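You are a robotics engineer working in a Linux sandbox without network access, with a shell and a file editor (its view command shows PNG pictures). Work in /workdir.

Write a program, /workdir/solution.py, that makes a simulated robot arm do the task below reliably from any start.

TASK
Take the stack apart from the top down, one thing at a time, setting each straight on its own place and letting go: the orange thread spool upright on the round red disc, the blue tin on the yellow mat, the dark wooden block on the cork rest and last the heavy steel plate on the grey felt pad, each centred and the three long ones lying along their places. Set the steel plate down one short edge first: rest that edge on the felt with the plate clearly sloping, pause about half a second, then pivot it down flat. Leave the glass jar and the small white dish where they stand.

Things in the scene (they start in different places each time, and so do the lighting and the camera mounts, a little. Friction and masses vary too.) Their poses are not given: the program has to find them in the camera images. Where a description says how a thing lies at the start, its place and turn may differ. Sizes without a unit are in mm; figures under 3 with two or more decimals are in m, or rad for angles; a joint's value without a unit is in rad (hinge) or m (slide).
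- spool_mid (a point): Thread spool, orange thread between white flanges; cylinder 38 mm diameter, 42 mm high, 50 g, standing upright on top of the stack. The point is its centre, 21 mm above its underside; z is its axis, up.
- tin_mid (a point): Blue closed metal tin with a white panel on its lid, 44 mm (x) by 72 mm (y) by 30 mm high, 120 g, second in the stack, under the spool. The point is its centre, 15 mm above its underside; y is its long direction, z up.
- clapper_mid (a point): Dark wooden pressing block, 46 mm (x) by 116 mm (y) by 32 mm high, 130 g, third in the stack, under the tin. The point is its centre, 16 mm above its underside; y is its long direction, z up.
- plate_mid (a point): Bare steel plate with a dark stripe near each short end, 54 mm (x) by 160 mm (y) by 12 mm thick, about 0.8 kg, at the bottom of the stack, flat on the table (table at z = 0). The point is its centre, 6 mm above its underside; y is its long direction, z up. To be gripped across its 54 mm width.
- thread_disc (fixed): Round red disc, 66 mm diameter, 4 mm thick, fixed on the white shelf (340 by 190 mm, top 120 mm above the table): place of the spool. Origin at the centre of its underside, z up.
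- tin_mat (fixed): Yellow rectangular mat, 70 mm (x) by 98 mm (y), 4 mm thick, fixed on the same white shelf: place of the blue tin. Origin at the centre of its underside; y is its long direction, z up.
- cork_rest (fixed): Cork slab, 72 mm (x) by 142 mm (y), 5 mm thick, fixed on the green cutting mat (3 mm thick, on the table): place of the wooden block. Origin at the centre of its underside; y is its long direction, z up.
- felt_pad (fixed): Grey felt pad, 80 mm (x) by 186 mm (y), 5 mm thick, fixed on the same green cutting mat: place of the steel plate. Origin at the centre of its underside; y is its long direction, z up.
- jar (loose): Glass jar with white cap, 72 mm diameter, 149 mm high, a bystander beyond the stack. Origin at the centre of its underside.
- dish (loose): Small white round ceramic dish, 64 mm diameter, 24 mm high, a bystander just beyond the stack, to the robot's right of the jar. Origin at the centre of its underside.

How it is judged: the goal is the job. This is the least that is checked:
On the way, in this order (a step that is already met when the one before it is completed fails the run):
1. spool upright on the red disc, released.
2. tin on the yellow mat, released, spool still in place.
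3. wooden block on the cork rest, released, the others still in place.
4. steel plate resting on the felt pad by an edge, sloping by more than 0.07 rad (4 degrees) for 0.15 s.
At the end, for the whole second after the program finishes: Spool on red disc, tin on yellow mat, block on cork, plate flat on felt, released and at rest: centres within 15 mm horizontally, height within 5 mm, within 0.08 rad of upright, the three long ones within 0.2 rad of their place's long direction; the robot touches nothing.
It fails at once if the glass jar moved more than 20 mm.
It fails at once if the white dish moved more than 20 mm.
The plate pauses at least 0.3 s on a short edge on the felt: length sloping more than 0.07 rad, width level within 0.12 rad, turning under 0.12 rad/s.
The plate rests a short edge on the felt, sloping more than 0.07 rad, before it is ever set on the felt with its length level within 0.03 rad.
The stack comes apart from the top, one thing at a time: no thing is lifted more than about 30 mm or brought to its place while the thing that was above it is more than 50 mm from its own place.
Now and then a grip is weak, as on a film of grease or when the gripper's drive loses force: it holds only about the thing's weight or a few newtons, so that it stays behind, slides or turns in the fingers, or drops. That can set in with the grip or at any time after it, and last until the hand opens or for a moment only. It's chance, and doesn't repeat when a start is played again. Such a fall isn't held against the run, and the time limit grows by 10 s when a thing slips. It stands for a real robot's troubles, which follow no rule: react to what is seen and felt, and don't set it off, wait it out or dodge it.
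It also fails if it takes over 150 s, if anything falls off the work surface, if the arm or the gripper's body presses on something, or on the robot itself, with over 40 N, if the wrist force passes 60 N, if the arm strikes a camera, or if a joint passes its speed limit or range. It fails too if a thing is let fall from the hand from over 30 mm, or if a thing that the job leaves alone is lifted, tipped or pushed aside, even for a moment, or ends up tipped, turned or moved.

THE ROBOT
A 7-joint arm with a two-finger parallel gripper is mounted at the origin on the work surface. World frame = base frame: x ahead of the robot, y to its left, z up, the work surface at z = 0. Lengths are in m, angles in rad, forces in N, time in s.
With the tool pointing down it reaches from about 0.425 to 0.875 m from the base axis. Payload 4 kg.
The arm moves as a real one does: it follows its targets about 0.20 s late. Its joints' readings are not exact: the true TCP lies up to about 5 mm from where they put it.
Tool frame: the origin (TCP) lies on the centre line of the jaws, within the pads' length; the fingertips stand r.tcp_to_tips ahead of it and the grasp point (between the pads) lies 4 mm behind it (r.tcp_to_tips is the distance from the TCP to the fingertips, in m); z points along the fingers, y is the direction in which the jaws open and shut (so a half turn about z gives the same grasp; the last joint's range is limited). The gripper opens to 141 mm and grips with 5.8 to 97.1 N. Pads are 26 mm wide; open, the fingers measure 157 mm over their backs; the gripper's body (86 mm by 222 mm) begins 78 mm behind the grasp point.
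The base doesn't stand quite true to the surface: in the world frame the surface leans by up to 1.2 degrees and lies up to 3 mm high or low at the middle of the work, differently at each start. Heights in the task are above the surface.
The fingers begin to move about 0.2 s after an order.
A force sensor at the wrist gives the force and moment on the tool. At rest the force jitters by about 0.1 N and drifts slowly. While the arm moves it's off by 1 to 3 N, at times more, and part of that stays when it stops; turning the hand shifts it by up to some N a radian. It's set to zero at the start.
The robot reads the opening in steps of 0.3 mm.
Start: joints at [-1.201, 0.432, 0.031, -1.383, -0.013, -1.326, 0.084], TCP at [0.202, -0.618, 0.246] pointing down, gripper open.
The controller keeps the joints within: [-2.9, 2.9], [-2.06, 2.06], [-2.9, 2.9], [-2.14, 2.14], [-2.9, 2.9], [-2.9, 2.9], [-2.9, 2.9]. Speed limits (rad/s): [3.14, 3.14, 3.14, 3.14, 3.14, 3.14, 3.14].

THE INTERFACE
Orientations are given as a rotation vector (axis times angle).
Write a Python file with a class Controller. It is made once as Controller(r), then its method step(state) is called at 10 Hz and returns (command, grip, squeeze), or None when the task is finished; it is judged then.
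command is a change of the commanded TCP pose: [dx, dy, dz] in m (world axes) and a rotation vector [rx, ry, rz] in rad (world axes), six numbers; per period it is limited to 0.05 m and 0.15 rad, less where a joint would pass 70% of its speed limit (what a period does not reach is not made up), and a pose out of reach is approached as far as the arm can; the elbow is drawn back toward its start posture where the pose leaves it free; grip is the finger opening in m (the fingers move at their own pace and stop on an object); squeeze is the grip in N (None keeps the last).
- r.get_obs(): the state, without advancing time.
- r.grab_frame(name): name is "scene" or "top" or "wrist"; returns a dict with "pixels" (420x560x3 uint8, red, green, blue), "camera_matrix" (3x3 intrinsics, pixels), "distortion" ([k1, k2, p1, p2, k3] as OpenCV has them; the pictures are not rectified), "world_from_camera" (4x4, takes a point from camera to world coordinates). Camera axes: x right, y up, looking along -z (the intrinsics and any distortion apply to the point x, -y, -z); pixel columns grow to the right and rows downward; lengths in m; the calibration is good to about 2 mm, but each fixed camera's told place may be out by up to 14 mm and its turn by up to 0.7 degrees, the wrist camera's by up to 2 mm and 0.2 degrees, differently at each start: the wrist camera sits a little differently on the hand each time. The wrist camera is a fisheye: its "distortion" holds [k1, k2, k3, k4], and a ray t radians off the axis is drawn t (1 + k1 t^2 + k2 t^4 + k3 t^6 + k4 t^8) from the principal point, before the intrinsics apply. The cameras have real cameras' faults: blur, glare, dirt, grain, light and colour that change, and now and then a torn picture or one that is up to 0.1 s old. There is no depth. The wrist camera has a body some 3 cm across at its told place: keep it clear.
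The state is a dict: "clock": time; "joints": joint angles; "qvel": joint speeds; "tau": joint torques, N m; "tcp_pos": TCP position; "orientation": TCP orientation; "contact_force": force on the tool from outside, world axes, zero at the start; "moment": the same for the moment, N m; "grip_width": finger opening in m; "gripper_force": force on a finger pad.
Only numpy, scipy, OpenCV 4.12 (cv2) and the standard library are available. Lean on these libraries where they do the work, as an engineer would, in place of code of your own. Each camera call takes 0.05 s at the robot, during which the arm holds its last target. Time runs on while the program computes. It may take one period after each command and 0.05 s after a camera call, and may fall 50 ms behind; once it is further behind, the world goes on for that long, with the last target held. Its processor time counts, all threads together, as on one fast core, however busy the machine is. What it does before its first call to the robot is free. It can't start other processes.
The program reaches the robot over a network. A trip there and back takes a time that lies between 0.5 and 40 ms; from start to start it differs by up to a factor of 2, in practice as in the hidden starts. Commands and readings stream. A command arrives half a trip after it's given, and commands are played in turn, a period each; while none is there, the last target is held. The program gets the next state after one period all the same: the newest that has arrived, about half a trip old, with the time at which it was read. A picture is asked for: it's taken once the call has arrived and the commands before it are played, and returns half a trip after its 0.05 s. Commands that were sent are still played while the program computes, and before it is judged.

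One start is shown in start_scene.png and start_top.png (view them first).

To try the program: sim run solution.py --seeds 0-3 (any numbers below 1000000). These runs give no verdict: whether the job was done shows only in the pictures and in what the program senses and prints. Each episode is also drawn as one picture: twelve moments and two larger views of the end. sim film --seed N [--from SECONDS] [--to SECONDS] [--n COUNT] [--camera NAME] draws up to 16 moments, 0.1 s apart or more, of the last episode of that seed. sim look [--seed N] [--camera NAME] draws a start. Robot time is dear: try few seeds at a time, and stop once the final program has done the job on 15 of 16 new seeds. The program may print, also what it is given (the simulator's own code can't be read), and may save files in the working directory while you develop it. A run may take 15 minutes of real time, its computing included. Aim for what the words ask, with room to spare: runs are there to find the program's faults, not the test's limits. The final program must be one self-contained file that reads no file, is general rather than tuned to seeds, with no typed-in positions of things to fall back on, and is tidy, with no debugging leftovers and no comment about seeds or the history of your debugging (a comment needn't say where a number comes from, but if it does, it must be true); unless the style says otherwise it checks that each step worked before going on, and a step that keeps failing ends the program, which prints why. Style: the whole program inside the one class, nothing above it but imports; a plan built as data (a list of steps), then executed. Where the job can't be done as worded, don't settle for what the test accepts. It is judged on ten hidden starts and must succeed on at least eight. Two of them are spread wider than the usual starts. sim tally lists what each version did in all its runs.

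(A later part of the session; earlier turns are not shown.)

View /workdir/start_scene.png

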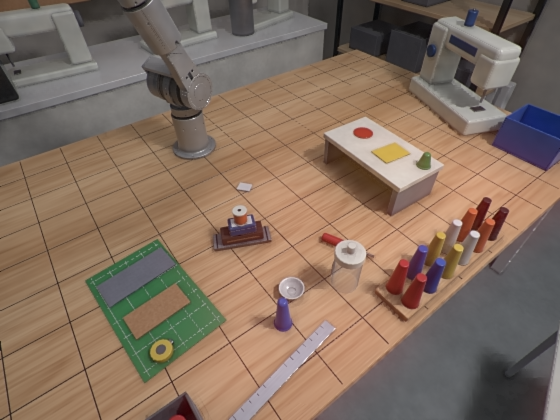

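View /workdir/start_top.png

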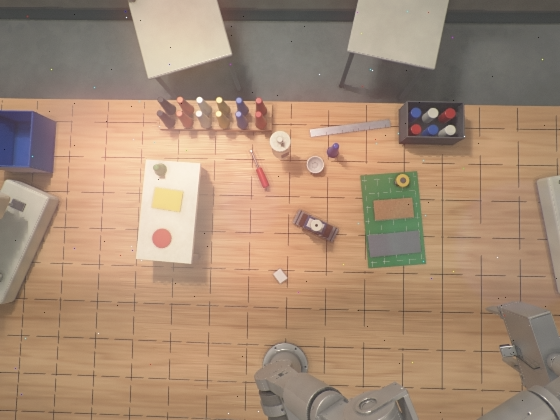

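```bash
cd /workdir && wc -l solution.py && sed -n 1,420p solution.py
```

```bash
cd /workdir && sed -n 421,800p solution.py
```

```bash
cd /workdir && sed -n 801,1250p solution.py
```

```text
1188 solution.py
import itertools
from types import SimpleNamespace

import cv2
import numpy as np
from scipy.optimize import differential_evolution
from scipy.spatial.transform import Rotation


class Controller:
    """Takes the stack apart and sets each thing on its place.

    Poses are 4x4 matrices in the frame of the arm's own readings; an item's pose is that of
    its centre. Actions are generators that yield one command per control period.
    """

    class Fault(Exception):
        """An action did not work."""

    # Typical CIE Lab colours. Pictures are only compared with them by contrast.
    LAB = dict(wood=(65, 7, 23), white=(88, 0, 0), red=(48, 38, 20), yellow=(78, -9, 50),
               green=(50, -30, 18), felt=(52, 2, -3), cork=(60, 11, 25), steel=(62, 0, -3),
               brown=(25, 6, 4), blue=(35, 8, -32), black=(15, 0, 0), orange=(52, 35, 42),
               china=(72, 0, 0))
    LAB_WEIGHT = np.float32([0.6, 1, 1])

    # name: (size, round, height of its underside above the table, colour, colour around it)
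    ITEMS = {
        "spool": ((0.038, 0.038, 0.042), True, 0.074, "white", "felt"),
        "tin": ((0.044, 0.072, 0.030), False, 0.044, "blue", "wood"),
        "block": ((0.046, 0.116, 0.032), False, 0.012, "brown", "wood"),
        "plate": ((0.054, 0.160, 0.012), False, 0.0, "steel", "wood"),
        "spool lying": ((0.033, 0.035, 0.0), False, 0.0, "orange", "wood"),
        "spool upturned": ((0.038, 0.038, 0.042), True, 0.0, "white", "wood"),
        "tin on side": ((0.030, 0.072, 0.044), False, 0.0, "blue", "wood"),
        "tin on end": ((0.044, 0.030, 0.072), False, 0.0, "blue", "wood"),
        "tin upturned": ((0.044, 0.072, 0.030), False, 0.0, "blue", "wood"),
        "block on side": ((0.032, 0.116, 0.046), False, 0.0, "brown", "wood"),
        "disc": ((0.066, 0.066, 0.004), True, 0.120, "red", "white"),
        "mat": ((0.070, 0.098, 0.004), False, 0.120, "yellow", "white"),
        "cork": ((0.072, 0.142, 0.005), False, 0.003, "cork", "green"),
        "felt": ((0.080, 0.186, 0.005), False, 0.003, "felt", "green"),
        "stack": ((0.052, 0.155, 0.045), False, 0.0, "felt", "wood"),
        "shelf": ((0.190, 0.340, 0.016), False, 0.104, "white", "wood"),
        "jar": ((0.072, 0.072, 0.132), True, 0.0, "china", "wood"),
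        "dish": ((0.064, 0.064, 0.024), True, 0.0, "china", "wood"),
        "blue cone": ((0.040, 0.040, 0.045), True, 0.0, "blue", "wood"),
        "green cone": ((0.042, 0.042, 0.020), True, 0.120, "green", "white"),
        "tape": ((0.050, 0.050, 0.020), True, 0.003, "yellow", "green"),
        "screwdriver": ((0.022, 0.072, 0.022), False, 0.0, "red", "wood"),
        "chalk": ((0.036, 0.044, 0.008), False, 0.0, "china", "wood"),
    }
    # What is seen on an item's top face: (colour, size, round, offset along its length).
    MARKS = {
        "spool": [("black", (0.008, 0.008), True, 0)],
        "spool lying": [("white", (0.038, 0.005), False, y) for y in (-0.02, 0.02)],
        "tin": [("white", (0.031, 0.057), False, 0)],
        "plate": [("black", (0.052, 0.004), False, y) for y in (-0.07, 0.07)],
        "stack": [("brown", (0.046, 0.116), False, 0), ("blue", (0.044, 0.072), False, 0),
                  ("white", (0.034, 0.052), False, 0)],
        "tape": [("felt", (0.022, 0.022), True, 0)],
    }
    # The ways a thing can come to rest: the item it then looks like, and its turn in degrees.
    POSTURES = {
        "spool": {"spool": (0, 0, 0), "spool lying": (90, 0, 0), "spool upturned": (0, 180, 0)},
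        "tin": {"tin": (0, 0, 0), "tin on side": (0, 90, 0), "tin on end": (90, 0, 0),
                "tin upturned": (0, 180, 0)},
        "block": {"block": (0, 0, 0), "block on side": (0, 90, 0)},
        "plate": {"plate": (0, 0, 0)},
    }
    MARKED = ("spool", "tin")  # things whose top can be told from their underside
    # Items that taper rise this far above the height at which they are recognised.
    TIPS = {"jar": 0.017, "blue cone": 0.065, "green cone": 0.035}
    BYSTANDERS = ("jar", "dish", "blue cone", "green cone", "tape", "screwdriver", "chalk")
    # thing: (squeeze in N, height of the fingertips above its underside)
    GRIPS = {"spool": (25, 0.011), "tin": (40, 0.009), "block": (45, 0.009), "plate": (90, 0.0015)}

    CAMERA = np.array([0.07, 0.0225, -0.188])  # wrist camera in the tool frame
    SHOULDER_HEIGHT, UPPER_ARM, FOREARM, WRIST_TO_TCP = 0.243, 0.513, 0.444, 0.354
    ARM_SPAN = 0.462, 0.93  # least and greatest distance from shoulder to wrist
    MAX_TWIST = 2.55   # of the hand against the arm's bearing, within the last joint's range
    JAW_GAP = 0.016    # the jaws open this much wider than the thing
    SLOPE = 0.2        # of the plate when its edge lands
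    HOVER = 0.034      # under a carried thing, so that it cannot jam below the fingers if it slips
    CRUISE = 0.23      # TCP height that clears everything on the table
    WORKSPACE = (0.58, 0.0), (0.36, 0.7)  # centre and half extent of what is searched
    TOLERANCE = 0.008, 0.08  # offset and turn with which a thing counts as in its place
    CLEAR_EDGE = 0.7   # least mean edge contrast of a fit that is believed
    PUSH_HEIGHT, PUSH_GAP = 0.003, 0.005  # of the fingertips above the floor and behind the thing
    TRIES = 6

    def __init__(self, r):
        self.r = r
        self.state = None
        self.goal = None      # TCP pose being commanded
        self.opening, self.squeeze = 0.14, 20
        self.pose = {}        # last known pose of each item
        self.belief = {}      # how well each thing's pose is known: "rough", "exact" or "lost"
        self.fallen = set()   # things that may have turned over
        self.home = None      # the start pose, where the arm hides nothing from the fixed cameras
        self.overview = None  # a fixed camera's picture of the start
        self.plane = None     # table height as a function of (x, y, 1)
        self.held = None      # the grasp in use while a thing is in the hand
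        self.plan = self.make_plan()
        self.program = self.execute()

    # ------------------------------------------------------------------ plan

    def make_plan(self):
        def entry(title, actions, thing=None, place=None):
            return SimpleNamespace(title=title, actions=actions, thing=thing, place=place,
                                   done=False, failures=0, owes_edge=self.set_edge_first in actions)

        def transfer(thing, place, set_down):
            return entry(f"{thing} onto {place}",
                         [self.locate, self.choose_grasp, self.pick, self.lift, self.carry,
                          set_down, self.release, self.confirm], thing, place)

        return [
            entry("survey", [self.scan_table, self.inspect_places, self.map_surroundings]),
            transfer("spool", "disc", self.set_flat),
            transfer("tin", "mat", self.set_flat),
            transfer("block", "cork", self.set_flat),
            transfer("plate", "felt", self.set_edge_first),
        ]

    def step(self, state):
        self.state = state
        if self.goal is None:
            self.goal = self.home = self.tcp()
        command = next(self.program, None)
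        return None if command is None else (command, self.opening, self.squeeze)

    def execute(self):
        """Always work on the first step that is not done; a fault restarts it."""
        while step := next((step for step in self.plan if not step.done), None):
            try:
                for action in step.actions:
                    if not step.done:
                        yield from action(step)
                step.done = True
                self.say(f"{step.title}: done")
            except self.Fault as fault:
                step.failures += 1
                self.say(f"{step.title}: {fault}")
                yield from self.recover(step)
                if step.failures == self.TRIES:
                    self.say(f"giving up: '{step.title}' failed {self.TRIES} times, last because {fault}")
                    return

    def recover(self, step):
        """Empty the hand and lift it clear. What a falling thing may have hit is checked again."""
        try:
            if self.held:
                yield from self.put_back(step)
            else:
                yield from self.move(self.raised(self.goal, 0.04))
        except self.Fault as fault:
            self.say(f"while recovering: {fault}")
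        if self.belief.get(step.thing) == "lost":
            for earlier in self.plan[1:self.plan.index(step)]:
                if np.linalg.norm((self.pose[earlier.place] - self.pose[step.thing])[:2, 3]) < 0.13:
                    earlier.done = False

    def say(self, text):
        print(f"[{self.state['clock']:5.1f} s] {text}")

    # ---------------------------------------------------------------- survey

    def find(self, views, name, centre, span, least=0.0, **options):
        """Search for an item at the height at which it stands, and note its pose."""
        z = self.ITEMS[name][2] + self.size(name)[2]
        score, pose = self.search(views, name, (*centre[:2], z), span, 0.005, **options)
        if score < least:
            raise self.Fault(f"the {name} cannot be seen")
        self.pose[name] = pose
        return pose[:3, 3]

    def scan_table(self, step):
        """Find the places and the stack roughly with a fixed camera; the other one is the reserve."""
        yield from self.move(self.home)
        self.overview = self.snap(("top", "scene")[step.failures % 2])
        views = [self.overview]
        disc = self.find(views, "disc", *self.WORKSPACE, 0.55)
        mat = self.find(views, "mat", disc, 0.2, 0.5)
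        along = np.arctan2(*(mat - disc)[1::-1]) + np.pi / 2
        shelf = self.find(views, "shelf", (disc + mat) / 2, 0.07, yaws=along + np.linspace(-0.4, 0.4, 17))
        felt = self.find(views, "felt", *self.WORKSPACE, 0.5)
        self.find(views, "cork", felt, 0.18, 0.5, avoid=["felt"])
        self.find(views, "stack", *self.WORKSPACE, 0.4, avoid=["shelf", "felt", "cork"])
        self.find(views, "green cone", shelf, 0.17)
        self.find(views, "tape", felt, 0.25)

    def stereo_pair(self, centre):
        """Two wrist pictures from above a point, taken a hand's width apart."""
        yaw = np.arctan2(centre[1], centre[0]) / 2
        sideways = np.array([-np.sin(yaw), np.cos(yaw), 0]) * (1 if centre[1] > self.goal[1, 3] else -1)
        self.opening = 0.14
        views = []
        for offset in (-0.06, 0.06):
            yield from self.travel(self.viewpoint(centre + offset * sideways, yaw, self.CRUISE, 0.07),
                                   self.CRUISE)
            yield from self.wait(0.2)
            views.append(self.snap("wrist"))
        return views

    def inspect_places(self, step):
        """Measure the places and the stack with the wrist camera, and align the fixed one."""
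        rough = dict(self.pose)
        groups = sorted([("disc", "mat"), ("cork", "felt")], key=lambda group: rough[group[0]][1, 3])
        for group in groups + [("stack",)]:
            views = yield from self.stereo_pair(np.mean([rough[name][:3, 3] for name in group], axis=0))
            for name in group:
                score, pose = self.search(views, name, self.top(name, rough[name]), 0.04, 0.002,
                                          yaws=self.yaw(rough[name]) + np.linspace(-0.3, 0.3, 9))
                if score < 0.4:
                    raise self.Fault(f"the {name} cannot be seen from close by")
                if name != "stack":
                    pose = self.fit(views, name, pose, (0.006, 0.006, 0.018, 0, 0, 0.07), swell=0.8)[1]
                self.pose[name] = pose
            if "disc" in group:
                shift = np.mean([(self.pose[name] - rough[name])[:3, 3] for name in group], axis=0)
                self.pose["shelf"] = self.fit(views, "shelf", self.frame(shift) @ rough["shelf"],
                                              (0.012, 0.012, 0, 0, 0, 0.07))[1]
        step.views = views
        before, after = (np.array([poses[name][:2, 3] for name in sum(groups, ())])
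                         for poses in (rough, self.pose))
        flat = cv2.estimateAffinePartial2D(before, after)[0]
        correction = self.frame((*flat[:, 2], 0), Rotation.from_euler("z", self.yaw(flat)))
        for pose in (self.overview.pose, self.pose["green cone"], self.pose["tape"]):
            pose[:3, 3] *= np.hypot(*flat[:, 0])
            pose[:] = correction @ pose

    def map_surroundings(self, step):
        """Find the table's plane and what stands around the stack; parallax tells tall from low."""
        yield from self.wait(0.1)
        stack = self.pose["stack"]
        taken = ["shelf", "felt", "cork", "stack"]
        for name, pull, noise in (("jar", 0, 10), ("dish", 0, 10), ("blue cone", 0.25, 600),
                                  ("screwdriver", 0.3, 100), ("chalk", 0.6, 10)):
            self.find([self.overview, step.views[-1]], name, stack[:3, 3], 0.45 if pull < 0.3 else 0.32,
                      avoid=taken, pull=pull, noise=noise)
            taken.append(name)
        spool = self.search(step.views, "spool", (*stack[:2, 3], self.height("spool") + 0.021), 0.035, 0.002)[1]
        quality, spool = self.fit(step.views, "spool", spool, (0.005, 0.005, 0.012, 0, 0, 0), swell=0.8)
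        if quality < self.CLEAR_EDGE:
            raise self.Fault("the spool cannot be seen on the stack")
        for name in self.GRIPS:
            self.pose[name] = (spool if name == "spool" else stack).copy()
            self.pose[name][2, 3] = spool[2, 3] + self.height(name) - self.height("spool")
            self.belief[name] = "rough"
        names = ("disc", "mat", "cork", "felt", "spool")
        rows = [(*self.pose[name][:2, 3], 1) for name in names] + [(0.2, 0, 0), (0, 0.2, 0)]
        levels = [self.pose[name][2, 3] - self.height(name) for name in names] + [0, 0]
        self.plane = np.linalg.lstsq(rows, levels)[0]
        for name in self.BYSTANDERS:
            self.pose[name][2, 3] = self.table(self.pose[name][:3, 3]) + self.height(name)

    # -------------------------------------------------------- finding a thing

    def locate(self, step):
        """Measure the thing's pose, searching for it if need be. It may be in place already."""
        name = step.thing
        if self.belief[name] == "lost" or not (yield from self.look_closely(name)):
            self.belief[name] = "lost"
            yield from self.hunt(name)
        step.done = self.in_place(step) and not step.owes_edge

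    def in_place(self, step):
        offset = np.linalg.inv(self.pose[step.place]) @ self.pose[step.thing]
        turn = 0 if self.ITEMS[step.thing][1] else abs(np.sin(self.yaw(offset)))
        return (np.hypot(*offset[:2, 3]) < self.TOLERANCE[0] and turn < self.TOLERANCE[1]
                and offset[2, 2] > 0.9)

    def look_closely(self, name):
        """Refine a thing's pose from just above it. Returns whether it was there."""
        known = self.pose[name]
        form, turn = self.posture(name, known)
        guess = self.level(known @ turn.T)
        yaw = self.yaw(self.goal) if self.ITEMS[form][1] else self.easiest_yaw(guess)
        top = self.top(name, known)
        self.opening = 0.11
        yield from self.travel(self.viewpoint(top, yaw, top[2] + 0.05, 0.04))
        yield from self.wait(0.1)
        view = self.snap("wrist")
        if name == "block":
            view = self.single_out(view, form, guess)
        spans = (0.005, 0.005, 0, 0, 0, 0.07)
        quality = 0
        if self.belief[name] == "exact":
            quality, pose = self.fit([view], form, guess, spans)
            quality *= abs(pose - guess)[:2, 3].max() < 0.0045
        if quality < self.CLEAR_EDGE:
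            score, pose = self.search([view], form, self.top(form, guess), 0.035, 0.002,
                                      yaws=self.yaw(guess) + np.linspace(-0.4, 0.4, 11),
                                      arounds=[None] if name == "block" else self.backdrops(guess))
            quality, pose = self.fit([view], form, pose, self.leeway(name, pose, spans))
            quality *= score > 0.3
        if quality < self.CLEAR_EDGE:
            return False
        self.pose[name], self.belief[name] = pose @ turn, "exact"
        if name in self.MARKED and name in self.fallen and abs(turn[2, 2]) > 0.9:
            self.orient(view, name)
        return True

    def orient(self, view, name):
        """Turn a thing's pose over unless its top's mark, seen or not on the near face, agrees with it."""
        pose, half = self.pose[name], self.size(name)[2] / 2
        side = np.sign((view.pose[:3, 3] - pose[:3, 3]) @ pose[:3, 2])

        def colours(points):
            return cv2.remap(view.lab, self.project(view, points[None]), None, cv2.INTER_LINEAR)[0]

        middle = colours(self.box(pose, (-0.006, -0.006, side * half), (0.006, 0.006, side * half), (9, 9, 1)))
        if name == "spool":
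            face = colours(self.box(pose, (-0.01, -0.01, side * half), (0.01, 0.01, side * half), (9, 9, 1)))
            marked = middle[:, 0].min() < 0.75 * np.median(face[:, 0])
        else:
            light, _, blueness = np.median(middle, axis=0) * [1, 1, -1]
            marked = blueness < 0.3 * (light + 10)
        if marked != (side > 0):
            self.pose[name] = pose @ self.frame(0, Rotation.from_euler("y", np.pi))

    def hunt(self, name):
        """Search from above for a thing that fell, in every posture and on every level."""
        self.fallen.add(name)
        last = self.pose[name][:3, 3]
        stations = [self.pose[item][:3, 3] for item in ("stack", "shelf", "felt")]
        for centre in [last] + sorted(stations, key=lambda station: np.linalg.norm(station - last)):
            views = yield from self.stereo_pair(centre)
            for _, form, pose in self.sightings(views, name, centre)[:2]:
                self.pose[name], self.belief[name] = pose @ self.turn(name, form), "rough"
                if (yield from self.look_closely(name)):
                    if name in self.MARKED and abs(self.pose[name][2, 2]) < 0.5:
                        yield from self.find_top(name)
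                    self.say(f"found the {form}")
                    return
                self.belief[name] = "lost"
        raise self.Fault(f"the {name} is nowhere to be seen")

    def sightings(self, views, name, centre):
        """Likely poses of a fallen thing near a point as (merit, posture, pose), best first."""
        others = [thing for thing in self.GRIPS if thing != name and self.belief[thing] != "lost"]
        levels = [(centre, self.table(centre) + 0.003, 0.26, ["shelf", *self.BYSTANDERS])]
        for item in ["shelf"] + others:
            top = self.top(item, self.pose[item])
            if np.linalg.norm((top - centre)[:2]) < (0.35 if item == "shelf" else 0.12):
                levels.append((top, top[2], 0.17 if item == "shelf" else 0.06, ["green cone"]))
        found = []
        for (middle, floor, span, avoid), form in itertools.product(levels, self.POSTURES[name]):
            guess = self.frame((*middle[:2], floor + abs(self.turn(name, form)[2, :3]) @ self.size(name) / 2))
            higher = [thing for thing in others if self.top(thing, self.pose[thing])[2] > floor + 0.015]
            score, pose = self.search(views, form, self.top(form, guess), span, 0.004, avoid=avoid + higher,
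                                      arounds=self.backdrops(guess), pull=0.2)
            if score > 0.35:
                pose = self.raised(pose, self.floor_under(pose, others) - floor)
                quality, pose = self.fit(views, form, pose, self.leeway(name, pose, (0.007, 0.007, 0.002, 0, 0, 0.14)))
                if quality > self.CLEAR_EDGE:
                    found.append((score * quality * (1.15 if form == name else 1), form, pose))
        return sorted(found, key=lambda sighting: -sighting[0])

    def leeway(self, name, pose, spans):
        """How far to fit around a search's result; steel on grey felt misleads the search."""
        on_felt = name == "plate" and np.linalg.norm((pose - self.pose["felt"])[:2, 3]) < 0.08
        return (0.028, 0.028, 0, 0, 0, 0.3) if on_felt else spans

    def floor_under(self, pose, things):
        """The height of the highest surface under a pose."""
        floors = [self.table(pose[:3, 3]) + 0.001]
        for item in ["shelf", "disc", "mat", "cork", "felt", *things]:
            local = np.linalg.inv(self.level(self.pose[item])) @ pose
            top = self.top(item, self.pose[item])[2]
            if self.outside(*local[:2, 3], *self.ITEMS[item][:2]) < 0.005 and top < pose[2, 3] + 0.02:
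                floors.append(top)
        return max(floors)

    def find_top(self, name):
        """Look at a toppled thing from one side to learn which of its ends is the top."""
        pose, obstacles = self.pose[name], self.obstacles(name)
        options = []
        for side, yaw, height in itertools.product((1, -1), np.arange(12) * np.pi / 6, (0.05, 0.1, 0.16)):
            tool = self.hand(0, yaw)
            eye = pose[:3, 3] + side * (0.14 + height) * pose[:3, 2] + [0, 0, height - self.CAMERA[2]]
            tool[:3, 3] = eye - self.apply(tool, self.CAMERA)
            if (pose[:3, 3] - eye) @ tool[:3, 0] > 0.03 and self.reachable(tool):
                options.append((abs(self.coords(tool)[3] - self.coords(self.goal)[3]) + 15 * height, tool, eye))
        for _, tool, eye in sorted(options, key=lambda option: option[0]):
            if (self.clearance(self.swept(tool), obstacles, from_above=True) > 0.018
                    and self.clearance(np.linspace(pose[:3, 3], eye, 40)[3:], obstacles) > 0.008):
                yield from self.travel(tool)
                yield from self.wait(0.2)
                self.orient(self.snap("wrist"), name)
                return

    @staticmethod
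    def backdrops(pose):
        """The colours a thing may lie on at the height of a pose."""
        return ["white"] if pose[2, 3] > 0.11 else ["wood", "green"]

    # --------------------------------------------------------- moving a thing

    def choose_grasp(self, step):
        """Pick a grasp; where the hand has no room, first push the thing into the open."""
        name = step.thing
        step.grasp = self.best_grasp(name, self.pose[name], step.place)
        if step.grasp is None:
            yield from self.push_clear(name, step.place)
            yield from self.locate(step)
            step.grasp = self.best_grasp(name, self.pose[name], step.place)
            if step.grasp is None:
                raise self.Fault("the hand has no room to grip it")

    def pick(self, step):
        name, grasp = step.thing, step.grasp
        self.opening, self.squeeze = grasp.width + self.JAW_GAP, self.GRIPS[name][0]
        depth = self.top(name, self.pose[name])[2] - self.fingers(grasp.tool, 0)[:, 2].min()
        yield from self.travel(self.raised(grasp.tool, depth + 0.012))
        yield from self.settle()
        gap = self.fingers(grasp.tool, 0)[:, 2].min() - self.underside(name, self.pose[name])
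        if gap < 0.008:
```

```text
            error = yield from self.feel_for_floor(grasp.tool, gap)
            self.pose[name] = self.raised(self.pose[name], error)
        else:
            yield from self.move(grasp.tool, speed=0.06, limit=10)
            yield from self.settle()
        yield from self.close_on(grasp)
        grasp.tool = self.tcp()
        grasp.inside = np.linalg.inv(grasp.tool) @ self.pose[name]
        grasp.inside[1, 3] = 0
        self.held = grasp

    def close_on(self, grasp):
        """Close the jaws, again if need be, until they hold the thing firmly."""
        for _ in range(3):
            self.opening = 0.0
            yield from self.wait(0.8)
            fits = -0.008 < self.state["grip_width"] - grasp.width < 0.005
            if fits and not self.grip_is_weak():
                grasp.closed = self.state["grip_width"]
                return
            self.opening = grasp.width + self.JAW_GAP
            yield from self.wait(0.6)
            if not fits:
                self.belief[grasp.name] = "lost"
                raise self.Fault("the jaws did not close on it as expected")
            self.say(f"weak grip on the {grasp.name}: gripping again")
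        raise self.Fault("the grip stays weak")

    def grip_is_weak(self):
        return self.state["gripper_force"] < 0.5 * self.squeeze

    def lift(self, step):
        """Lift the thing straight off what it stood on, giving up at once if the grip fails."""
        for command in itertools.chain(self.move(self.raised(self.goal, 0.018), speed=0.06), self.wait(0.2)):
            yield command
            if self.grip_is_weak():
                raise self.Fault("the grip lost its force")
        self.held.hanging = self.state["contact_force"][2]

    def carry(self, step):
        grasp = self.held
        grasp.end = grasp.target @ np.linalg.inv(grasp.inside)
        grasp.end = self.from_coords(self.coords(grasp.end) * [1, 1, 1, 1, 1, 0])
        grasp.landing = grasp.end
        if step.thing == "plate":
            grasp.landing = self.tilted(grasp.end, grasp.inside, grasp.low_end, self.SLOPE)
        yield from self.travel(self.raised(grasp.landing, self.HOVER))
        yield from self.settle()

    def land(self, tool):
        """Lower the held thing until it touches. Returns the wrist's force while it hung free."""
        free = self.state["contact_force"][2]
        if free > self.held.hanging + 8:  # it hangs low and touches already
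            return self.held.hanging
        yield from self.move(self.raised(tool, 0.007), speed=0.035, limit=6, stop=True)
        free, height = yield from self.touch(0.025, free)
        if height is None:
            raise self.Fault("its place was not felt below it")
        return free

    def set_flat(self, step):
        free = yield from self.land(self.held.landing)
        yield from self.press(free + 3, 0.4)

    def set_edge_first(self, step):
        """Land the plate's low edge where it belongs, pause, and pivot about that edge."""
        grasp = self.held
        free = yield from self.land(grasp.landing)
        yield from self.press(free + 6, 0.3)
        yield from self.wait(0.3)
        sloping, firm = self.tcp()[2, 3], not self.grip_is_weak()
        progress = (1 - np.cos(np.linspace(0, np.pi, 26))) / 2
        for done, share in zip(progress, np.diff(progress)):
            if done > 0.7 and self.state["contact_force"][2] - free > 14:
                break
            goal = self.tilted(self.goal, grasp.inside, grasp.low_end, -self.SLOPE * share)
            yield from self.send(self.raised(goal, self.give(free + 6)))
        yield from self.press(free + 10, 0.6)
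        expected = (grasp.landing - grasp.end)[2, 3]
        if firm and abs(sloping - self.tcp()[2, 3] - expected) < 0.45 * expected:
            step.owes_edge = False

    def release(self, step):
        grasp, self.held = self.held, None
        pose = self.pose[step.thing] = self.tcp() @ grasp.inside
        pose[2, 3] = min(pose[2, 3], grasp.target[2, 3] + 0.006)  # it may have slid down in the fingers
        self.opening = grasp.width + self.JAW_GAP
        yield from self.wait(0.6)
        if self.state["grip_width"] < grasp.width + 0.004:
            yield from self.wait(0.6)
        height = self.top(step.thing, self.pose[step.thing])[2] - self.fingers(self.goal, 0)[:, 2].min()
        yield from self.move(self.raised(self.goal, height + 0.015))

    def confirm(self, step):
        yield from self.locate(step)
        if not step.done:
            raise self.Fault("it was not seen to rest on its edge" if step.owes_edge
                             else "it does not sit as it should yet")

    def put_back(self, step):
        """Set the held thing down where it was taken."""
        tool = self.held.tool
        if np.linalg.norm((tool - self.goal)[:2, 3]) > 0.01:
            yield from self.travel(self.raised(tool, self.HOVER))
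        yield from self.move(tool, speed=0.04, limit=8, stop=True)
        yield from self.wait(0.3)
        self.held.target = self.pose[step.thing]
        yield from self.release(step)
        self.pose[step.thing] = step.grasp.target

    def note_fall(self):
        """The hand is empty. A thing lost right over its start has stayed about there."""
        name, last = self.held.name, self.tcp() @ self.held.inside
        self.held = None
        moved = (last - self.pose[name])[:3, 3]
        if np.hypot(*moved[:2]) < 0.01 and moved[2] < 0.045:
            self.belief[name] = "rough"
        else:
            self.pose[name], self.belief[name] = last, "lost"

    def push_clear(self, name, place):
        push = self.best_push(name, place)
        if push is None:
            raise self.Fault("the hand has no room to grip it or to push it")
        tool, shift = push
        self.say(f"no room for the hand: pushing the {name} {np.linalg.norm(shift) * 1000:.0f} mm clear")
        self.opening = 0.0
        yield from self.wait(0.9)
        yield from self.travel(tool @ self.frame((0, 0, -0.07)))
        yield from self.settle()
        yield from self.move(self.raised(tool, 0.012), speed=0.06, limit=10)
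        yield from self.settle()
        yield from self.feel_for_floor(tool, self.PUSH_HEIGHT)
        self.belief[name] = "rough"
        yield from self.move(self.frame(shift * (1 + self.PUSH_GAP / np.linalg.norm(shift))) @ self.goal,
                             speed=0.05)
        yield from self.wait(0.3)
        self.pose[name] = self.frame(shift) @ self.pose[name]
        yield from self.move(self.frame([0, 0, 0.012] - 0.006 * shift / np.linalg.norm(shift)) @ self.goal,
                             self.goal @ self.frame((0, 0, -0.07)))

    # ------------------------------------------------------- choosing a grasp

    def best_grasp(self, name, pose, place):
        """The plainest grasp that leaves the hand room both at the thing and at its place.

        A toppled thing is righted on the way by tilting the hand. Where one move cannot do it all,
        it is first set on its place upright but askew, or else on its side and facing so that the
        next move can right it.
        """
        spot = self.pose[place]

        def grasp_to(turn, yaw, count):
            centre = self.top(place, spot) + [0, 0, abs(turn[2, :3]) @ self.size(name) / 2]
            yaws = yaw + np.arange(count) * 2 * np.pi / count
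            return self.grasp_for(name, pose, [self.frame(centre, Rotation.from_euler("z", y)) @ turn for y in yaws])

        is_round = self.ITEMS[name][1]
        grasp = grasp_to(np.eye(4), self.yaw(spot), 12 if is_round else 2)
        if grasp is None and pose[2, 2] < 0.9:
            side = self.turn(name, list(self.POSTURES[name])[1])
            side = max((side, side.T), key=lambda turn: turn[2, :3] @ pose[2, :3])
            across = np.arctan2(spot[1, 3], spot[0, 3]) + np.pi / 2 * (not is_round)
            grasp = grasp_to(np.eye(4), across, 12)
            if grasp is None and (np.linalg.norm((pose - spot)[:2, 3]) > 0.015 or pose[2, 2] < -0.9):
                grasp = grasp_to(side, across, 2)
        return grasp

    def grasp_for(self, name, pose, targets):
        """The cheapest feasible grasp that takes a thing from a pose to one of the targets."""
        size, obstacles = self.size(name), self.obstacles(name)
        form, turn = self.posture(name, pose)
        count = 12 if self.ITEMS[form][1] else 4
        righting = pose[2, :3] @ targets[0][2, :3] < 0.9
        pitches = (0.785, 0.6, 0.97) if righting else (0, 0.26, 0.52, 0.72)
        options = []
        for yaw in self.yaw(pose @ turn.T) + np.arange(count) * 2 * np.pi / count:
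            level = self.hand(pose[:3, 3], yaw)
            length, width, height = size if count == 12 else abs(level[:3, :3].T @ pose[:3, :3]) @ size
            shifts = [s for s in (0, 0.007, 0.015, 0.03) if s <= max(length / 2 - 0.02, 0.007 * righting)]
            for pitch, shift in itertools.product(*({*v, *-np.array(v)} for v in (pitches, shifts))):
                tool = self.hand(pose[:3, 3] + shift * level[:3, 0], yaw, pitch)
                lift = pose[2, 3] - height / 2 + self.GRIPS[name][1] - self.fingers(tool, 0)[:, 2].min()
                tool = self.raised(tool, max(lift - self.GRIPS[name][1] + 0.004, 0) if righting else lift)
                if width < 0.12 and self.reachable(tool):
                    cost = 4 * abs(pitch - np.sign(pitch) * pitches[0]) + 50 * abs(shift) + 30 * width
                    options.append((cost + 0.3 * abs(self.coords(tool)[3] - self.coords(self.goal)[3]), tool, width))
        for _, tool, width in sorted(options, key=lambda option: option[0]):
            inside = np.linalg.inv(tool) @ pose
            ends = [(target @ np.linalg.inv(inside), target) for target in targets]
            ends = [(end, target) for end, target in ends if end[2, 2] < -0.55 and abs(end[2, 1]) < 0.1
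                    and self.reachable(end) and self.fingers(end, 0)[:, 2].min() > self.underside(name, target) + 0.001]
            if not ends or not self.has_room(tool, width, obstacles, self.underside(name, pose)):
                continue
            for end, target in sorted(ends, key=lambda e: abs(self.coords(e[0])[3] - self.coords(tool)[3])):
                floor = self.underside(name, target)
                landings = {0: end} if name != "plate" else {
                    side: self.tilted(end, inside, side, self.SLOPE) for side in (1, -1)}
                for side in sorted(landings, key=lambda side: landings[side][2, 2]):
                    if all(self.has_room(hand, width, obstacles, floor) for hand in (end, landings[side])):
                        return SimpleNamespace(name=name, tool=tool, inside=inside, width=width,
                                               target=target, low_end=side)
        return None

    def has_room(self, tool, width, obstacles, floor):
        """Whether the open hand can come straight down to a pose."""
        body, fingers = self.body(tool), self.fingers(tool, width + self.JAW_GAP)
        return (self.reachable(tool) and body[:, 2].min() > floor + 0.012
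                and self.clearance(body, obstacles, from_above=True) > 0.008
                and self.clearance(fingers, obstacles, from_above=True) > 0.0025)

    def best_push(self, name, place):
        """The shortest push with closed fingers after which the thing can be gripped: (tool, shift)."""
        pose, half = self.pose[name], self.size(name) / 2
        obstacles = self.obstacles(name)
        floor = self.underside(name, pose)
        in_way = [item for item in obstacles if item[0][2, 3] + item[1][2] / 2 > floor + 0.004]
        in_way += [(self.pose[item], self.size(item) + [0.05, 0.03, 0.02], False) for item in ("cork", "felt")]
        shape = self.box(self.raised(pose, 0.003), -half, half, (4, 10, 2))
        yaw = self.yaw(pose @ self.posture(name, pose)[1].T)
        ways = [np.array([np.cos(angle), np.sin(angle), 0]) for angle in yaw + np.arange(4) * np.pi / 2]
        tools = [self.pusher(name, way, obstacles) for way in ways]
        snug = min(self.clearance(shape, in_way), 0.01) - 0.001
        for distance, (way, tool) in itertools.product((0.03, 0.05, 0.07, 0.09, 0.12), zip(ways, tools)):
            if tool is None:
                continue
            shift = distance * way
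            end = self.frame(shift) @ tool
            if (self.clearance(np.vstack([shape + s * shift for s in (0.3, 0.6, 0.9, 1.15)]), in_way) > snug
                    and self.reachable(end) and self.clearance(self.body(end), obstacles) > 0.008
                    and self.best_grasp(name, self.frame(shift - 0.012 * way) @ pose, place)
                    and self.best_grasp(name, self.frame(shift) @ pose, place)):
                return tool, shift
        return None

    def pusher(self, name, way, obstacles):
        """A clear pose for the closed fingers just behind a thing, leaning over it if need be."""
        pose = self.pose[name]
        floor, top = self.underside(name, pose), self.top(name, pose)[2]
        back = abs(way @ pose[:3, :3]) @ self.size(name) / 2 + self.PUSH_GAP
        for lean, swing, side in itertools.product((0, 0.3, 0.55, 0.75), (0, 0.4, -0.4, 0.8, -0.8), (0, 1)):
            tool = self.hand(pose[:3, 3], np.arctan2(way[1], way[0]) + swing + side * np.pi, lean * (1 - 2 * side))
            tips = self.box(tool, (-0.013, -0.008, -0.082), (0.013, 0.008, self.r.tcp_to_tips), (2, 2, 46))
            rise = floor + self.PUSH_HEIGHT - tips[:, 2].min()
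            ahead = ((tips[tips[:, 2] + rise < top + 0.003] - pose[:3, 3]) @ way).max()
            tool = self.frame([0, 0, rise] - (ahead + back) * way) @ tool
            entry = tool @ self.frame((0, 0, -0.07))
            if self.reachable(tool) and self.has_room(entry, 0, obstacles, floor) and all(
                    self.clearance(self.body(hand), obstacles) > 0.008
                    and self.clearance(self.fingers(hand, 0), obstacles) > 0.004
                    for hand in (tool, self.raised(tool, 0.012))):
                return tool
        return None

    def tilted(self, tool, inside, end, angle):
        """The tool pose that turns the held plate about the lower edge at one of its ends."""
        edge = tool @ inside @ self.frame(self.size("plate") / 2 * [0, end, -1])
        return edge @ self.frame(0, Rotation.from_euler("x", -end * angle)) @ np.linalg.inv(edge) @ tool

    def easiest_yaw(self, pose):
        """The hand's yaw along a thing's length that takes the least turning."""
        now = self.coords(self.goal)[3]
        def effort(yaw):
            twist = self.coords(self.hand(pose[:3, 3], yaw))[3]
            return abs(twist - now) + 0.3 * abs(twist) + 9 * (abs(twist) > self.MAX_TWIST - 0.15)
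        return min((self.yaw(pose) + side * np.pi / 2 for side in (1, -1)), key=effort)

    def viewpoint(self, point, yaw, height, back):
        """A clear, reachable hand pose from which the wrist camera looks down on a point."""
        tool = self.hand((point[0] - back * np.cos(yaw), point[1] - back * np.sin(yaw), height), yaw)
        obstacles = self.obstacles()
        for _ in range(40):
            if self.span_margin(tool) < 0.012:
                radius = np.hypot(*tool[:2, 3])
                if radius < 0.6 and tool[2, 3] < self.CRUISE:
                    tool[2, 3] += 0.01
                else:
                    tool[:2, 3] *= 1 + (0.01 if radius < 0.6 else -0.01) / radius
            elif self.clearance(self.swept(tool), obstacles) < 0.018:
                tool = self.raised(tool, 0.01)
            else:
                break
        return tool

    # -------------------------------------------------------------- geometry

    @staticmethod
    def frame(position, rotation=None):
        pose = np.eye(4)
        pose[:3, 3] = position
        if rotation is not None:
            pose[:3, :3] = rotation.as_matrix()
        return pose

    def hand(self, position, yaw, pitch=0.0, roll=0.0):
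        """Tool pose pointing down, with its x axis at the given yaw."""
        return self.frame(position, Rotation.from_euler("ZYX", (yaw, pitch, roll + np.pi)))

    def coords(self, tool):
        """Radius, bearing, height, twist, pitch, roll: the coordinates in which moves are straight."""
        x, y, z = tool[:3, 3]
        bearing = np.arctan2(y, x)
        twist = (np.arctan2(tool[1, 0], tool[0, 0]) - bearing + np.pi) % (2 * np.pi) - np.pi
        return np.array([np.hypot(x, y), bearing, z, twist, -np.arcsin(tool[2, 0]),
                         np.arctan2(-tool[2, 1], -tool[2, 2])])

    def from_coords(self, q):
        return self.hand((q[0] * np.cos(q[1]), q[0] * np.sin(q[1]), q[2]), q[1] + q[3], q[4], q[5])

    def raised(self, pose, height):
        return self.frame((0, 0, height)) @ pose

    @staticmethod
    def yaw(pose):
        return np.arctan2(pose[1, 0], pose[0, 0])

    @staticmethod
    def apply(pose, points):
        return points @ pose[:3, :3].T + pose[:3, 3]

    def size(self, name):
        return np.array(self.ITEMS[name][0])

    def top(self, name, pose):
        return pose[:3, 3] + [0, 0, abs(pose[2, :3]) @ self.size(name) / 2]

    def underside(self, name, pose):
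        return 2 * pose[2, 3] - self.top(name, pose)[2]

    def height(self, name):
        """Height of an item's centre above the table at the start."""
        return self.ITEMS[name][2] + self.size(name)[2] / 2

    def table(self, point):
        return self.plane @ (point[0], point[1], 1)

    def level(self, pose):
        return self.frame(pose[:3, 3], Rotation.from_euler("z", self.yaw(pose)))

    def turn(self, name, form):
        return self.frame(0, Rotation.from_rotvec(self.POSTURES[name][form], degrees=True))

    def posture(self, name, pose):
        """How a thing lies: the item it looks like, and the turn from that item's frame to its own."""
        options = [(form, turn) for form in self.POSTURES[name]
                   for turn in (self.turn(name, form), self.turn(name, form).T)]
        return max(options, key=lambda option: (pose @ option[1].T)[2, 2])

    def box(self, pose, low, high, counts):
        """A grid of points that fills a box given in the frame of a pose."""
        axes = np.meshgrid(*map(np.linspace, low, high, counts))
        return self.apply(pose, np.stack(axes, -1).reshape(-1, 3))

    def body(self, tool):
        return np.vstack([self.box(tool, (-0.043, -0.111, -0.19), (0.043, 0.111, -0.082), (5, 13, 5)),
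                          self.box(tool, self.CAMERA - 0.018, self.CAMERA + 0.018, (2, 2, 2))])

    def fingers(self, tool, opening):
        return np.vstack([self.box(tool, (-0.013, side * opening / 2, -0.082),
                                   (0.013, side * (opening / 2 + 0.008), self.r.tcp_to_tips), (3, 2, 8))
                          for side in (1, -1)])

    def swept(self, tool):
        """Points of the hand and of whatever it holds."""
        parts = [self.body(tool), self.fingers(tool, self.state["grip_width"])]
        if self.held:
            half = self.size(self.held.name) / 2
            parts.append(self.box(tool @ self.held.inside, -half, half, (3, 8, 2)))
        else:
            parts.append(self.fingers(tool, self.opening))
        return np.vstack(parts)

    def obstacles(self, skip=None):
        """Everything that stands on the table as (pose, size, round)."""
        found = []
        for name in self.BYSTANDERS + ("shelf",) + tuple(self.GRIPS):
            if name != skip and name in self.pose and self.belief.get(name) != "lost":
                tip = self.TIPS.get(name, 0)
                found.append((self.raised(self.pose[name], tip / 2), self.size(name) + [0, 0, tip],
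                              self.ITEMS[name][1]))
```

```text
        for side in (1, -1):
            leg = self.pose["shelf"] @ self.frame((0, side * 0.16, -0.056))
            found.append((leg, np.array([0.19, 0.02, 0.112]), False))
        return found

    @staticmethod
    def clearance(points, obstacles, from_above=False):
        """Least distance of points from obstacles; `from_above` counts the space under them as solid."""
        least = np.inf
        for pose, size, is_round in obstacles:
            local = (points - pose[:3, 3]) @ pose[:3, :3]
            gap = abs(local) - size / 2
            if from_above:
                gap[:, 2] = local[:, 2] - size[2] / 2
            if is_round:
                gap[:, 0], gap[:, 1] = np.hypot(*local[:, :2].T) - size[0] / 2, -1
            distance = np.linalg.norm(np.maximum(gap, 0), axis=1) + np.minimum(gap.max(1), 0)
            least = min(least, distance.min())
        return least

    def reachable(self, tool):
        return (self.span_margin(tool) > 0 and abs(self.coords(tool)[3]) < self.MAX_TWIST
                and self.wrist_bend(tool) > 0.35)

    def wrist(self, tool):
        """The wrist's position as seen from the shoulder."""
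        return tool[:3, 3] - self.WRIST_TO_TCP * tool[:3, 2] - [0, 0, self.SHOULDER_HEIGHT]

    def span_margin(self, tool):
        """How far the wrist is inside the arm's reach."""
        span = np.linalg.norm(self.wrist(tool))
        return min(span - self.ARM_SPAN[0], self.ARM_SPAN[1] - span)

    def wrist_bend(self, tool):
        """The angle between forearm and hand with the elbow up; a straight wrist is singular."""
        wrist = self.wrist(tool)
        span, out = np.linalg.norm(wrist), np.hypot(*wrist[:2])
        slope = np.arctan2(wrist[2], out) - np.arccos(
            (span ** 2 + self.FOREARM ** 2 - self.UPPER_ARM ** 2) / (2 * span * self.FOREARM))
        return np.arccos(np.r_[wrist[:2] / out * np.cos(slope), np.sin(slope)] @ tool[:3, 2])

    # ---------------------------------------------------------------- motion

    def tcp(self):
        return self.frame(self.state["tcp_pos"], Rotation.from_rotvec(self.state["orientation"]))

    @staticmethod
    def difference(to, start):
        turn = Rotation.from_matrix(to[:3, :3] @ start[:3, :3].T)
        return np.r_[to[:3, 3] - start[:3, 3], turn.as_rotvec()]

    def send(self, goal, trim=0.0):
        """One control period, after which the grip and the wrist force are checked."""
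        command, self.goal = self.difference(goal, self.goal) + trim, goal
        yield command
        if self.held and self.state["grip_width"] < self.held.closed - 0.008:
            self.note_fall()
            raise self.Fault("it slipped out of the hand")
        if np.linalg.norm(self.state["contact_force"]) > 32 and command[2] <= 0:
            yield from self.back_off()
            raise self.Fault("the hand ran into something")

    def back_off(self):
        """Take back the travel that the arm has not made yet."""
        goal = self.raised(self.tcp(), 0.002)
        command, self.goal = self.difference(goal, self.goal), goal
        yield command

    def drift(self):
        """A trim that keeps a slow vertical move on its line."""
        return 0.15 * np.clip(self.difference(self.goal, self.tcp()), -0.005, 0.005) * [1, 1, 0, 0, 0, 0]

    def wait(self, seconds):
        for _ in range(round(seconds * 10)):
            yield from self.send(self.goal)

    def move(self, *poses, speed=0.3, limit=np.inf, stop=False):
        """Move smoothly through poses, rounding the corners between them.

        An upward force that grows by `limit` is a fault, or with `stop` just ends the move.
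        """
        force = self.state["contact_force"][2]
        points = np.array([self.coords(pose) for pose in (self.goal,) + poses])
        legs = np.diff(points, axis=0)
        length = np.linalg.norm(legs[:, :3] * [1, points[:, 0].mean(), 1], axis=1)
        angle = np.maximum(abs(legs[:, 1] + legs[:, 3]), abs(legs[:, 3])) + 1.3 * abs(legs[:, 4:]).sum(1)
        angle *= 1 + np.minimum(abs(points[1:, 4]), abs(points[:-1, 4]))
        times = np.max([1.5 * length / speed, np.sqrt(6 * length), 1.3 * angle, np.sqrt(2 * angle)], 0) + 0.01
        plumb = limit < np.inf and abs(legs[:, :2]).max() < 0.001
        overlap = 0.3 * np.minimum(times[:-1], times[1:])
        starts = np.r_[0, np.cumsum(times[:-1] - overlap)]
        for t in np.arange(0.1, starts[-1] + times[-1] + 0.1, 0.1):
            s = np.clip((t - starts) / times, 0, 1)
            yield from self.send(self.from_coords(points[0] + (s * s * (3 - 2 * s)) @ legs),
                                 self.drift() if plumb else 0.0)
            if self.state["contact_force"][2] - force > limit:
                yield from self.back_off()
                if stop:
                    return
                raise self.Fault("the fingers landed on something")

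    def travel(self, goal, lowest=0.0):
        """Go up, across and down, crossing at the lowest height that clears everything.

        A tilted hand that would swing the wrist out of reach crosses upright.
        """
        obstacles = self.obstacles(self.held.name if self.held else None)
        start, end = self.coords(self.goal), self.coords(goal)
        far = np.linalg.norm((goal - self.goal)[:2, 3]) > 0.07 or abs(end[3] - start[3]) > 0.5
        local = self.swept(np.eye(4))
        upright = np.array([1, 1, 1, 1, 0, 0])
        for height in np.arange(max(min(start[2], end[2]), lowest), 0.34, 0.01):
            a, b = start.copy(), end.copy()
            a[2], b[2] = max(a[2], height), max(b[2], height)
            route = [a, b]
            poses = [self.from_coords(q) for q in np.linspace(a, b, 25 if far else 6)]
            if max(abs(a[4]), abs(b[4])) > 0.1 and not all(map(self.reachable, poses[1:-1])):
                route = [a, a * upright, b * upright, b]
                poses = [self.from_coords(q) for leg in zip(route, route[1:]) for q in np.linspace(*leg, 14)]
            points = np.vstack([self.apply(pose, local) for pose in poses])
            margin = 0.018 if far else 0.006
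            slip = [0, 0, self.HOVER - margin if self.held and far else 0]
            if points[:, 2].min() > 0.04 * far and self.clearance(points - slip, obstacles) > margin:
                break
        yield from self.move(*map(self.from_coords, route), goal, speed=0.32 if self.held else 0.45)
        yield from self.wait(0.3)

    def settle(self):
        """Trim the command until the measured pose agrees with the goal."""
        yield from self.wait(0.2)
        for count in range(30):
            error = self.difference(self.goal, self.tcp())
            slack = 1 if count < 10 else 4
            if np.linalg.norm(error[:3]) < 0.001 * slack and np.linalg.norm(error[3:]) < 0.006 * slack:
                return
            yield from self.send(self.goal, 0.25 * np.clip(error, -0.01, 0.01))
        yield from self.back_off()
        raise self.Fault("the arm does not reach its goal")

    def touch(self, depth, free):
        """Lower the hand until the wrist feels more than the force `free` it felt before.

        Returns that force as last seen, and the TCP's height at contact, or None without one.
        """
        yield from self.wait(0.2)
        forces = [free] * 2
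        for _ in range(round(depth / 0.001)):
            forces.append(self.state["contact_force"][2])
            free = np.median(forces)
            if forces[-1] - free > 3:
                height = self.tcp()[2, 3]
                yield from self.send(self.raised(self.goal, max(height - self.goal[2, 3], 0)))
                return free, height
            yield from self.send(self.raised(self.goal, -0.001), self.drift())
        return free, None

    def feel_for_floor(self, tool, gap):
        """Touch the floor with the fingertips near a pose meant to be `gap` above it, and rise by that gap.

        Returns how much higher the floor is than was thought; over a ledge, where none is felt, 0.
        """
        free = self.state["contact_force"][2]
        yield from self.move(self.raised(tool, 0.0065 - gap), speed=0.04, limit=8, stop=True)
        free, height = yield from self.touch(0.02, free)
        error = 0 if height is None else height + gap - tool[2, 3]
        if error > 0.009:
            raise self.Fault("the fingers landed on something")
        for _ in range(10):
            yield from self.send(self.raised(tool, error + 0.0025))
            if self.state["contact_force"][2] - free < 4:
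                break
        yield from self.send(self.raised(tool, error))
        yield from self.wait(0.3)
        return error

    def give(self, force):
        """The rise for one period that brings the upward force at the wrist toward a value."""
        return np.clip((self.state["contact_force"][2] - force) * 6e-5, -0.0005, 0.001)

    def press(self, force, seconds):
        for _ in range(round(seconds * 10)):
            yield from self.send(self.raised(self.goal, self.give(force)))

    # ---------------------------------------------------------------- vision

    def snap(self, camera):
        """The median of three pictures as weighted Lab, with what the hand hides masked out."""
        frames = [self.r.grab_frame(camera) for _ in range(3)]
        a, b, c = (frame["pixels"] for frame in frames)
        pixels = np.maximum(np.minimum(a, b), np.minimum(np.maximum(a, b), c))
        return self.make_view(frames[1], pixels, camera)

    def make_view(self, frame, pixels, camera):
        lab = cv2.cvtColor(pixels.astype(np.float32) / 255, cv2.COLOR_RGB2Lab) * self.LAB_WEIGHT
        view = SimpleNamespace(lab=lab, matrix=frame["camera_matrix"], lens=frame["distortion"],
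                               pose=frame["world_from_camera"], open=np.ones(lab.shape[:2], np.float32))
        if camera == "wrist":
            tool = self.tcp()
            rim = self.project(view, self.box(tool, (0.026, -0.111, -0.082), (0.026, 0.111, -0.082), (1, 9, 1)))
            view.open[int(rim[:, 1].min()):] = 0
            for finger in np.split(self.fingers(tool, self.state["grip_width"]), 2):
                hull = cv2.convexHull(self.project(view, finger).round().astype(np.int32))
                cv2.fillConvexPoly(view.open, hull, 0)
            view.open = cv2.erode(view.open, np.ones((5, 5)))
        return view

    @staticmethod
    def project(view, points):
        """Pixel positions of world points (OpenCV's lens models, for arrays of any shape)."""
        x, y, z = np.moveaxis(((points - view.pose[:3, 3]) @ view.pose[:3, :3] * [1, -1, -1]).astype(np.float32), -1, 0)
        k = view.lens.astype(np.float32)
        if len(k) == 4:
            radius = np.sqrt(x * x + y * y) + 1e-9
            t = np.arctan2(radius, z)
            t2 = t * t
            scale = t * (1 + t2 * (k[0] + t2 * (k[1] + t2 * (k[2] + t2 * k[3])))) / radius
            u, v = x * scale, y * scale
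        else:
            x, y = x / z, y / z
            r2 = np.minimum(x * x + y * y, 1.5)
            scale = 1 + r2 * (k[0] + r2 * (k[1] + r2 * k[4]))
            u = x * scale + 2 * k[2] * x * y + k[3] * (r2 + 2 * x * x)
            v = y * scale + k[2] * (r2 + 2 * y * y) + 2 * k[3] * x * y
        m = view.matrix.astype(np.float32)
        return np.stack([m[0, 0] * u + m[0, 2], m[1, 1] * v + m[1, 2]], -1)

    def single_out(self, view, name, pose):
        """A picture that shows only how unlike a plain thing's own colour each pixel is."""
        lab = view.lab / self.LAB_WEIGHT
        light = lab[..., :1] + 16
        features = np.dstack([45 * np.log(light), cv2.GaussianBlur(50 * lab[..., 1:] / light, (0, 0), 0.6)])
        half = self.size(name) / 2
        face = self.box(pose, half * [-0.5, -0.6, 1], half * [0.5, 0.6, 1], (5, 15, 1))
        features -= np.median(cv2.remap(features, self.project(view, face[None]), None, cv2.INTER_LINEAR)[0], 0)
        features[..., 0] = np.maximum(features[..., 0], 0.3 * features[..., 0])  # shade counts for little
        unlike = np.tanh(np.linalg.norm(features, axis=2, keepdims=True) / 18)
        paint, around = (self.colour(colour) for colour in self.ITEMS[name][3:])
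        return SimpleNamespace(**{**vars(view), "lab": paint + unlike * (around - paint)})

    def colour(self, name):
        return np.float32(self.LAB[name]) * self.LAB_WEIGHT

    @staticmethod
    def outside(x, y, size, is_round):
        """Distance outside a circle or rectangle about the origin."""
        if is_round:
            return np.hypot(x, y) - size[0] / 2
        return np.maximum(abs(x) - size[0] / 2, abs(y) - size[1] / 2)

    def search(self, views, name, centre, span, step, yaws=None, avoid=(), pull=0.0, arounds=(None,),
               noise=10):
        """Correlate a drawing of an item's top face with pictures laid flat at that height.

        Returns the best score and its pose. `pull` is the score given up per metre from the centre;
        `arounds` are the colours it may lie on, if not the usual one; a larger `noise` variance
        favours stronger contrast.
        """
        size, is_round, _, colour, usual = self.ITEMS[name]
        layers = [(colour, size, is_round, 0)] + self.MARKS.get(name, [])
        if is_round:
            yaws = [0.0]
        elif yaws is None:
            yaws = np.arange(18) * np.pi / 18
        rim = 0.012
        if name == "spool":  # known by its hole, whatever it stands on
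            rim, arounds = 0.002, [usual]
        reach = int((np.hypot(*size[:2]) / 2 + rim) / step) + 1
        counts = np.broadcast_to(np.divide(span, step), 2).astype(int) + reach
        x, y = np.meshgrid(*[c + np.arange(-n, n + 1) * step for c, n in zip(centre, counts)])
        points = np.dstack([x, y, np.full_like(x, centre[2])])
        inner = np.s_[reach:-reach, reach:-reach]
        spots = points[inner]
        penalty = pull * np.linalg.norm(spots - centre, axis=2)
        for other in avoid:
            local = (spots - self.pose[other][:3, 3]) @ self.pose[other][:3, :3]
            penalty += self.outside(local[..., 0], local[..., 1], *self.ITEMS[other][:2]) < 0.01
        flats = []
        for view in views:
            pixels = self.project(view, points)
            image = cv2.remap(view.lab, pixels, None, cv2.INTER_LINEAR, borderMode=cv2.BORDER_REPLICATE)
            image -= image.mean((0, 1))
            flats.append((image, np.dstack([image, (image * image).sum(2)]),
                          cv2.remap(view.open, pixels[inner], None, cv2.INTER_NEAREST)))
        witnesses = np.maximum(sum(seen for _, _, seen in flats), 1)
        u, v = np.meshgrid(*[np.arange(-reach, reach + 1) * step] * 2)
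        best = (-np.inf,)
        for yaw, around in itertools.product(yaws, arounds):
            across, along = u * np.cos(yaw) + v * np.sin(yaw), v * np.cos(yaw) - u * np.sin(yaw)
            drawing = np.tile(self.colour(around or usual), u.shape + (1,))
            for paint, extent, disc, offset in layers:
                cover = np.clip(0.5 - self.outside(across, along - offset, extent, disc) / step, 0, 1)
                drawing += cover[..., None] * (self.colour(paint) - drawing)
            gap = self.outside(across, along, size, is_round)
            weight = np.float32((gap < rim) & (gap > -0.03))
            weight /= weight.sum()
            drawing -= np.tensordot(weight, drawing, 2)
            energy = np.tensordot(weight, drawing ** 2, 2).sum()
            score = 0
            for image, moments, seen in flats:
                mean = cv2.filter2D(moments, -1, weight)[inner]
                variance = mean[..., 3] - (mean[..., :3] ** 2).sum(2)
                product = cv2.matchTemplate(image, drawing * weight[..., None], cv2.TM_CCORR)
                score += seen * product / np.sqrt((abs(variance) + noise) * energy) / witnesses
            at = np.unravel_index((score - penalty).argmax(), score.shape)
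            if score[at] - penalty[at] > best[0]:
                best = (score[at] - penalty[at], score[at], spots[at], yaw)
        _, score, spot, yaw = best
        return score, self.frame(spot - [0, 0, size[2] / 2], Rotation.from_euler("z", yaw))

    def edges(self, name):
        """Samples of an item's edges, grouped by the colour on their inner side.

        Each sample is a point, a direction along the edge, the normals of the two faces that meet
        there, and a point further inside. It shows as an outline when just one face is in view.
        """
        size, is_round, _, colour, _ = self.ITEMS[name]
        if colour == "brown":  # the dark block's outline shows this much inside its true size
            size = np.subtract(size, (0.003, 0.004, 0))
        up = np.array([0, 0, 1.0])

        def outline(extent, disc, offset):
            if disc:
                angles = np.arange(20 if extent[0] > 0.02 else 8)
                angles = angles * 2 * np.pi / len(angles)
                normals = np.c_[np.cos(angles), np.sin(angles), 0 * angles]
                return [(normal * extent[0] / 2, normal) for normal in normals]
            samples = []
            for axis, side in itertools.product((0, 1), (1, -1)):
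                normal, along = side * np.eye(3)[axis], np.eye(3)[1 - axis]
                count = int(np.clip(extent[1 - axis] / 0.007, 0, 12))
                samples += [(normal * extent[axis] / 2 + along * extent[1 - axis] * s + [0, offset, 0], normal)
                            for s in np.linspace(-0.42, 0.42, count)]
            return samples

        lid = up * size[2] / 2
        solid = any(name in forms for forms in self.POSTURES.values()) and size[2] > 0
        sides = (1, -1) if solid else (1,)
        own = [(point + side * lid, np.cross(normal, up), normal if solid else -up, side * up, 0 * up)
               for point, normal in outline(size, is_round, 0) for side in sides]
        groups = [(colour, own)]
        for paint, extent, disc, offset in self.MARKS.get(name, []):
            groups.append((paint, [(point + lid, np.cross(normal, up), up, -up, point + lid - 0.002 * normal)
                                   for point, normal in outline(extent, disc, offset)]))
        return [(paint, np.array(samples).transpose(1, 0, 2)) for paint, samples in groups]

    def fit(self, views, name, pose, spans, axes=np.eye(3), swell=0.0):
        """Shift and turn a pose, within spans along given axes, until its edges lie on the pictures'.

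        Returns the mean contrast along the edges and the pose. With `swell`, blur may make the
        outline that many pixels larger or smaller, so that height comes from parallax alone.
        """
        spans = np.r_[spans, swell]
        spans[5] *= not self.ITEMS[name][1]
        free = spans > 0
        groups = [(view, np.linalg.norm(view.lab - self.colour(paint), axis=2), paint == "steel", samples)
                  for paint, samples in self.edges(name) for view in views]

        def poses(values):
            change = np.zeros((values.shape[1], 7))
            change[:, free] = values.T * spans[free]
            return (Rotation.from_rotvec(change[:, 3:6] @ axes.T).as_matrix() @ pose[:3, :3],
                    pose[:3, 3] + change[:, :3] @ axes.T, np.float32(change[:, 6, None, None]))

        def contrast(values):
            turn, centre, margin = poses(values)
            total, count = 0, 0
            for view, unlike, mirror, (point, along, first, second, inner) in groups:
                eye = np.einsum("ni,nij->nj", view.pose[:3, 3] - centre, turn)[:, None]
                shown = (((eye - point) * first).sum(2) > 0) != (((eye - point) * second).sum(2) > 0)
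                local = np.stack([point, point + 0.001 * along, inner])[:, None]
                at, ahead, within = self.project(view, local @ turn.transpose(0, 2, 1) + centre[:, None])
                normal = (ahead - at)[..., ::-1] * np.float32([1, -1])
                normal *= np.sign(((at - within) * normal).sum(2, keepdims=True)) / (
                    np.linalg.norm(normal, axis=2, keepdims=True) + 1e-6)
                beyond, before = (cv2.remap(view.lab if mirror else unlike, at + (margin + side) * normal,
                                            None, cv2.INTER_LINEAR) for side in (0.9, -0.9))
                rise = np.linalg.norm(beyond - before, axis=2) if mirror else beyond - before
                shown = shown * cv2.remap(view.open, at, None, cv2.INTER_NEAREST)
                total += (shown * np.arcsinh(np.maximum(rise, -2) / 4)).sum(1)
                count += shown.sum(1)
            return total / (count + 3)

        result = differential_evolution(
            lambda values: 0.02 * (values ** 2).sum(0) - contrast(values), [(-1, 1)] * free.sum(),
            popsize=70 if spans[0] > 0.02 else 12, maxiter=35, tol=0.002, polish=False, vectorized=True, updating="deferred",
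            x0=np.zeros(free.sum()), rng=0)
        turn, centre, _ = poses(result.x[:, None])
        return contrast(result.x[:, None])[0], self.frame(centre[0], Rotation.from_matrix(turn[0]))
```

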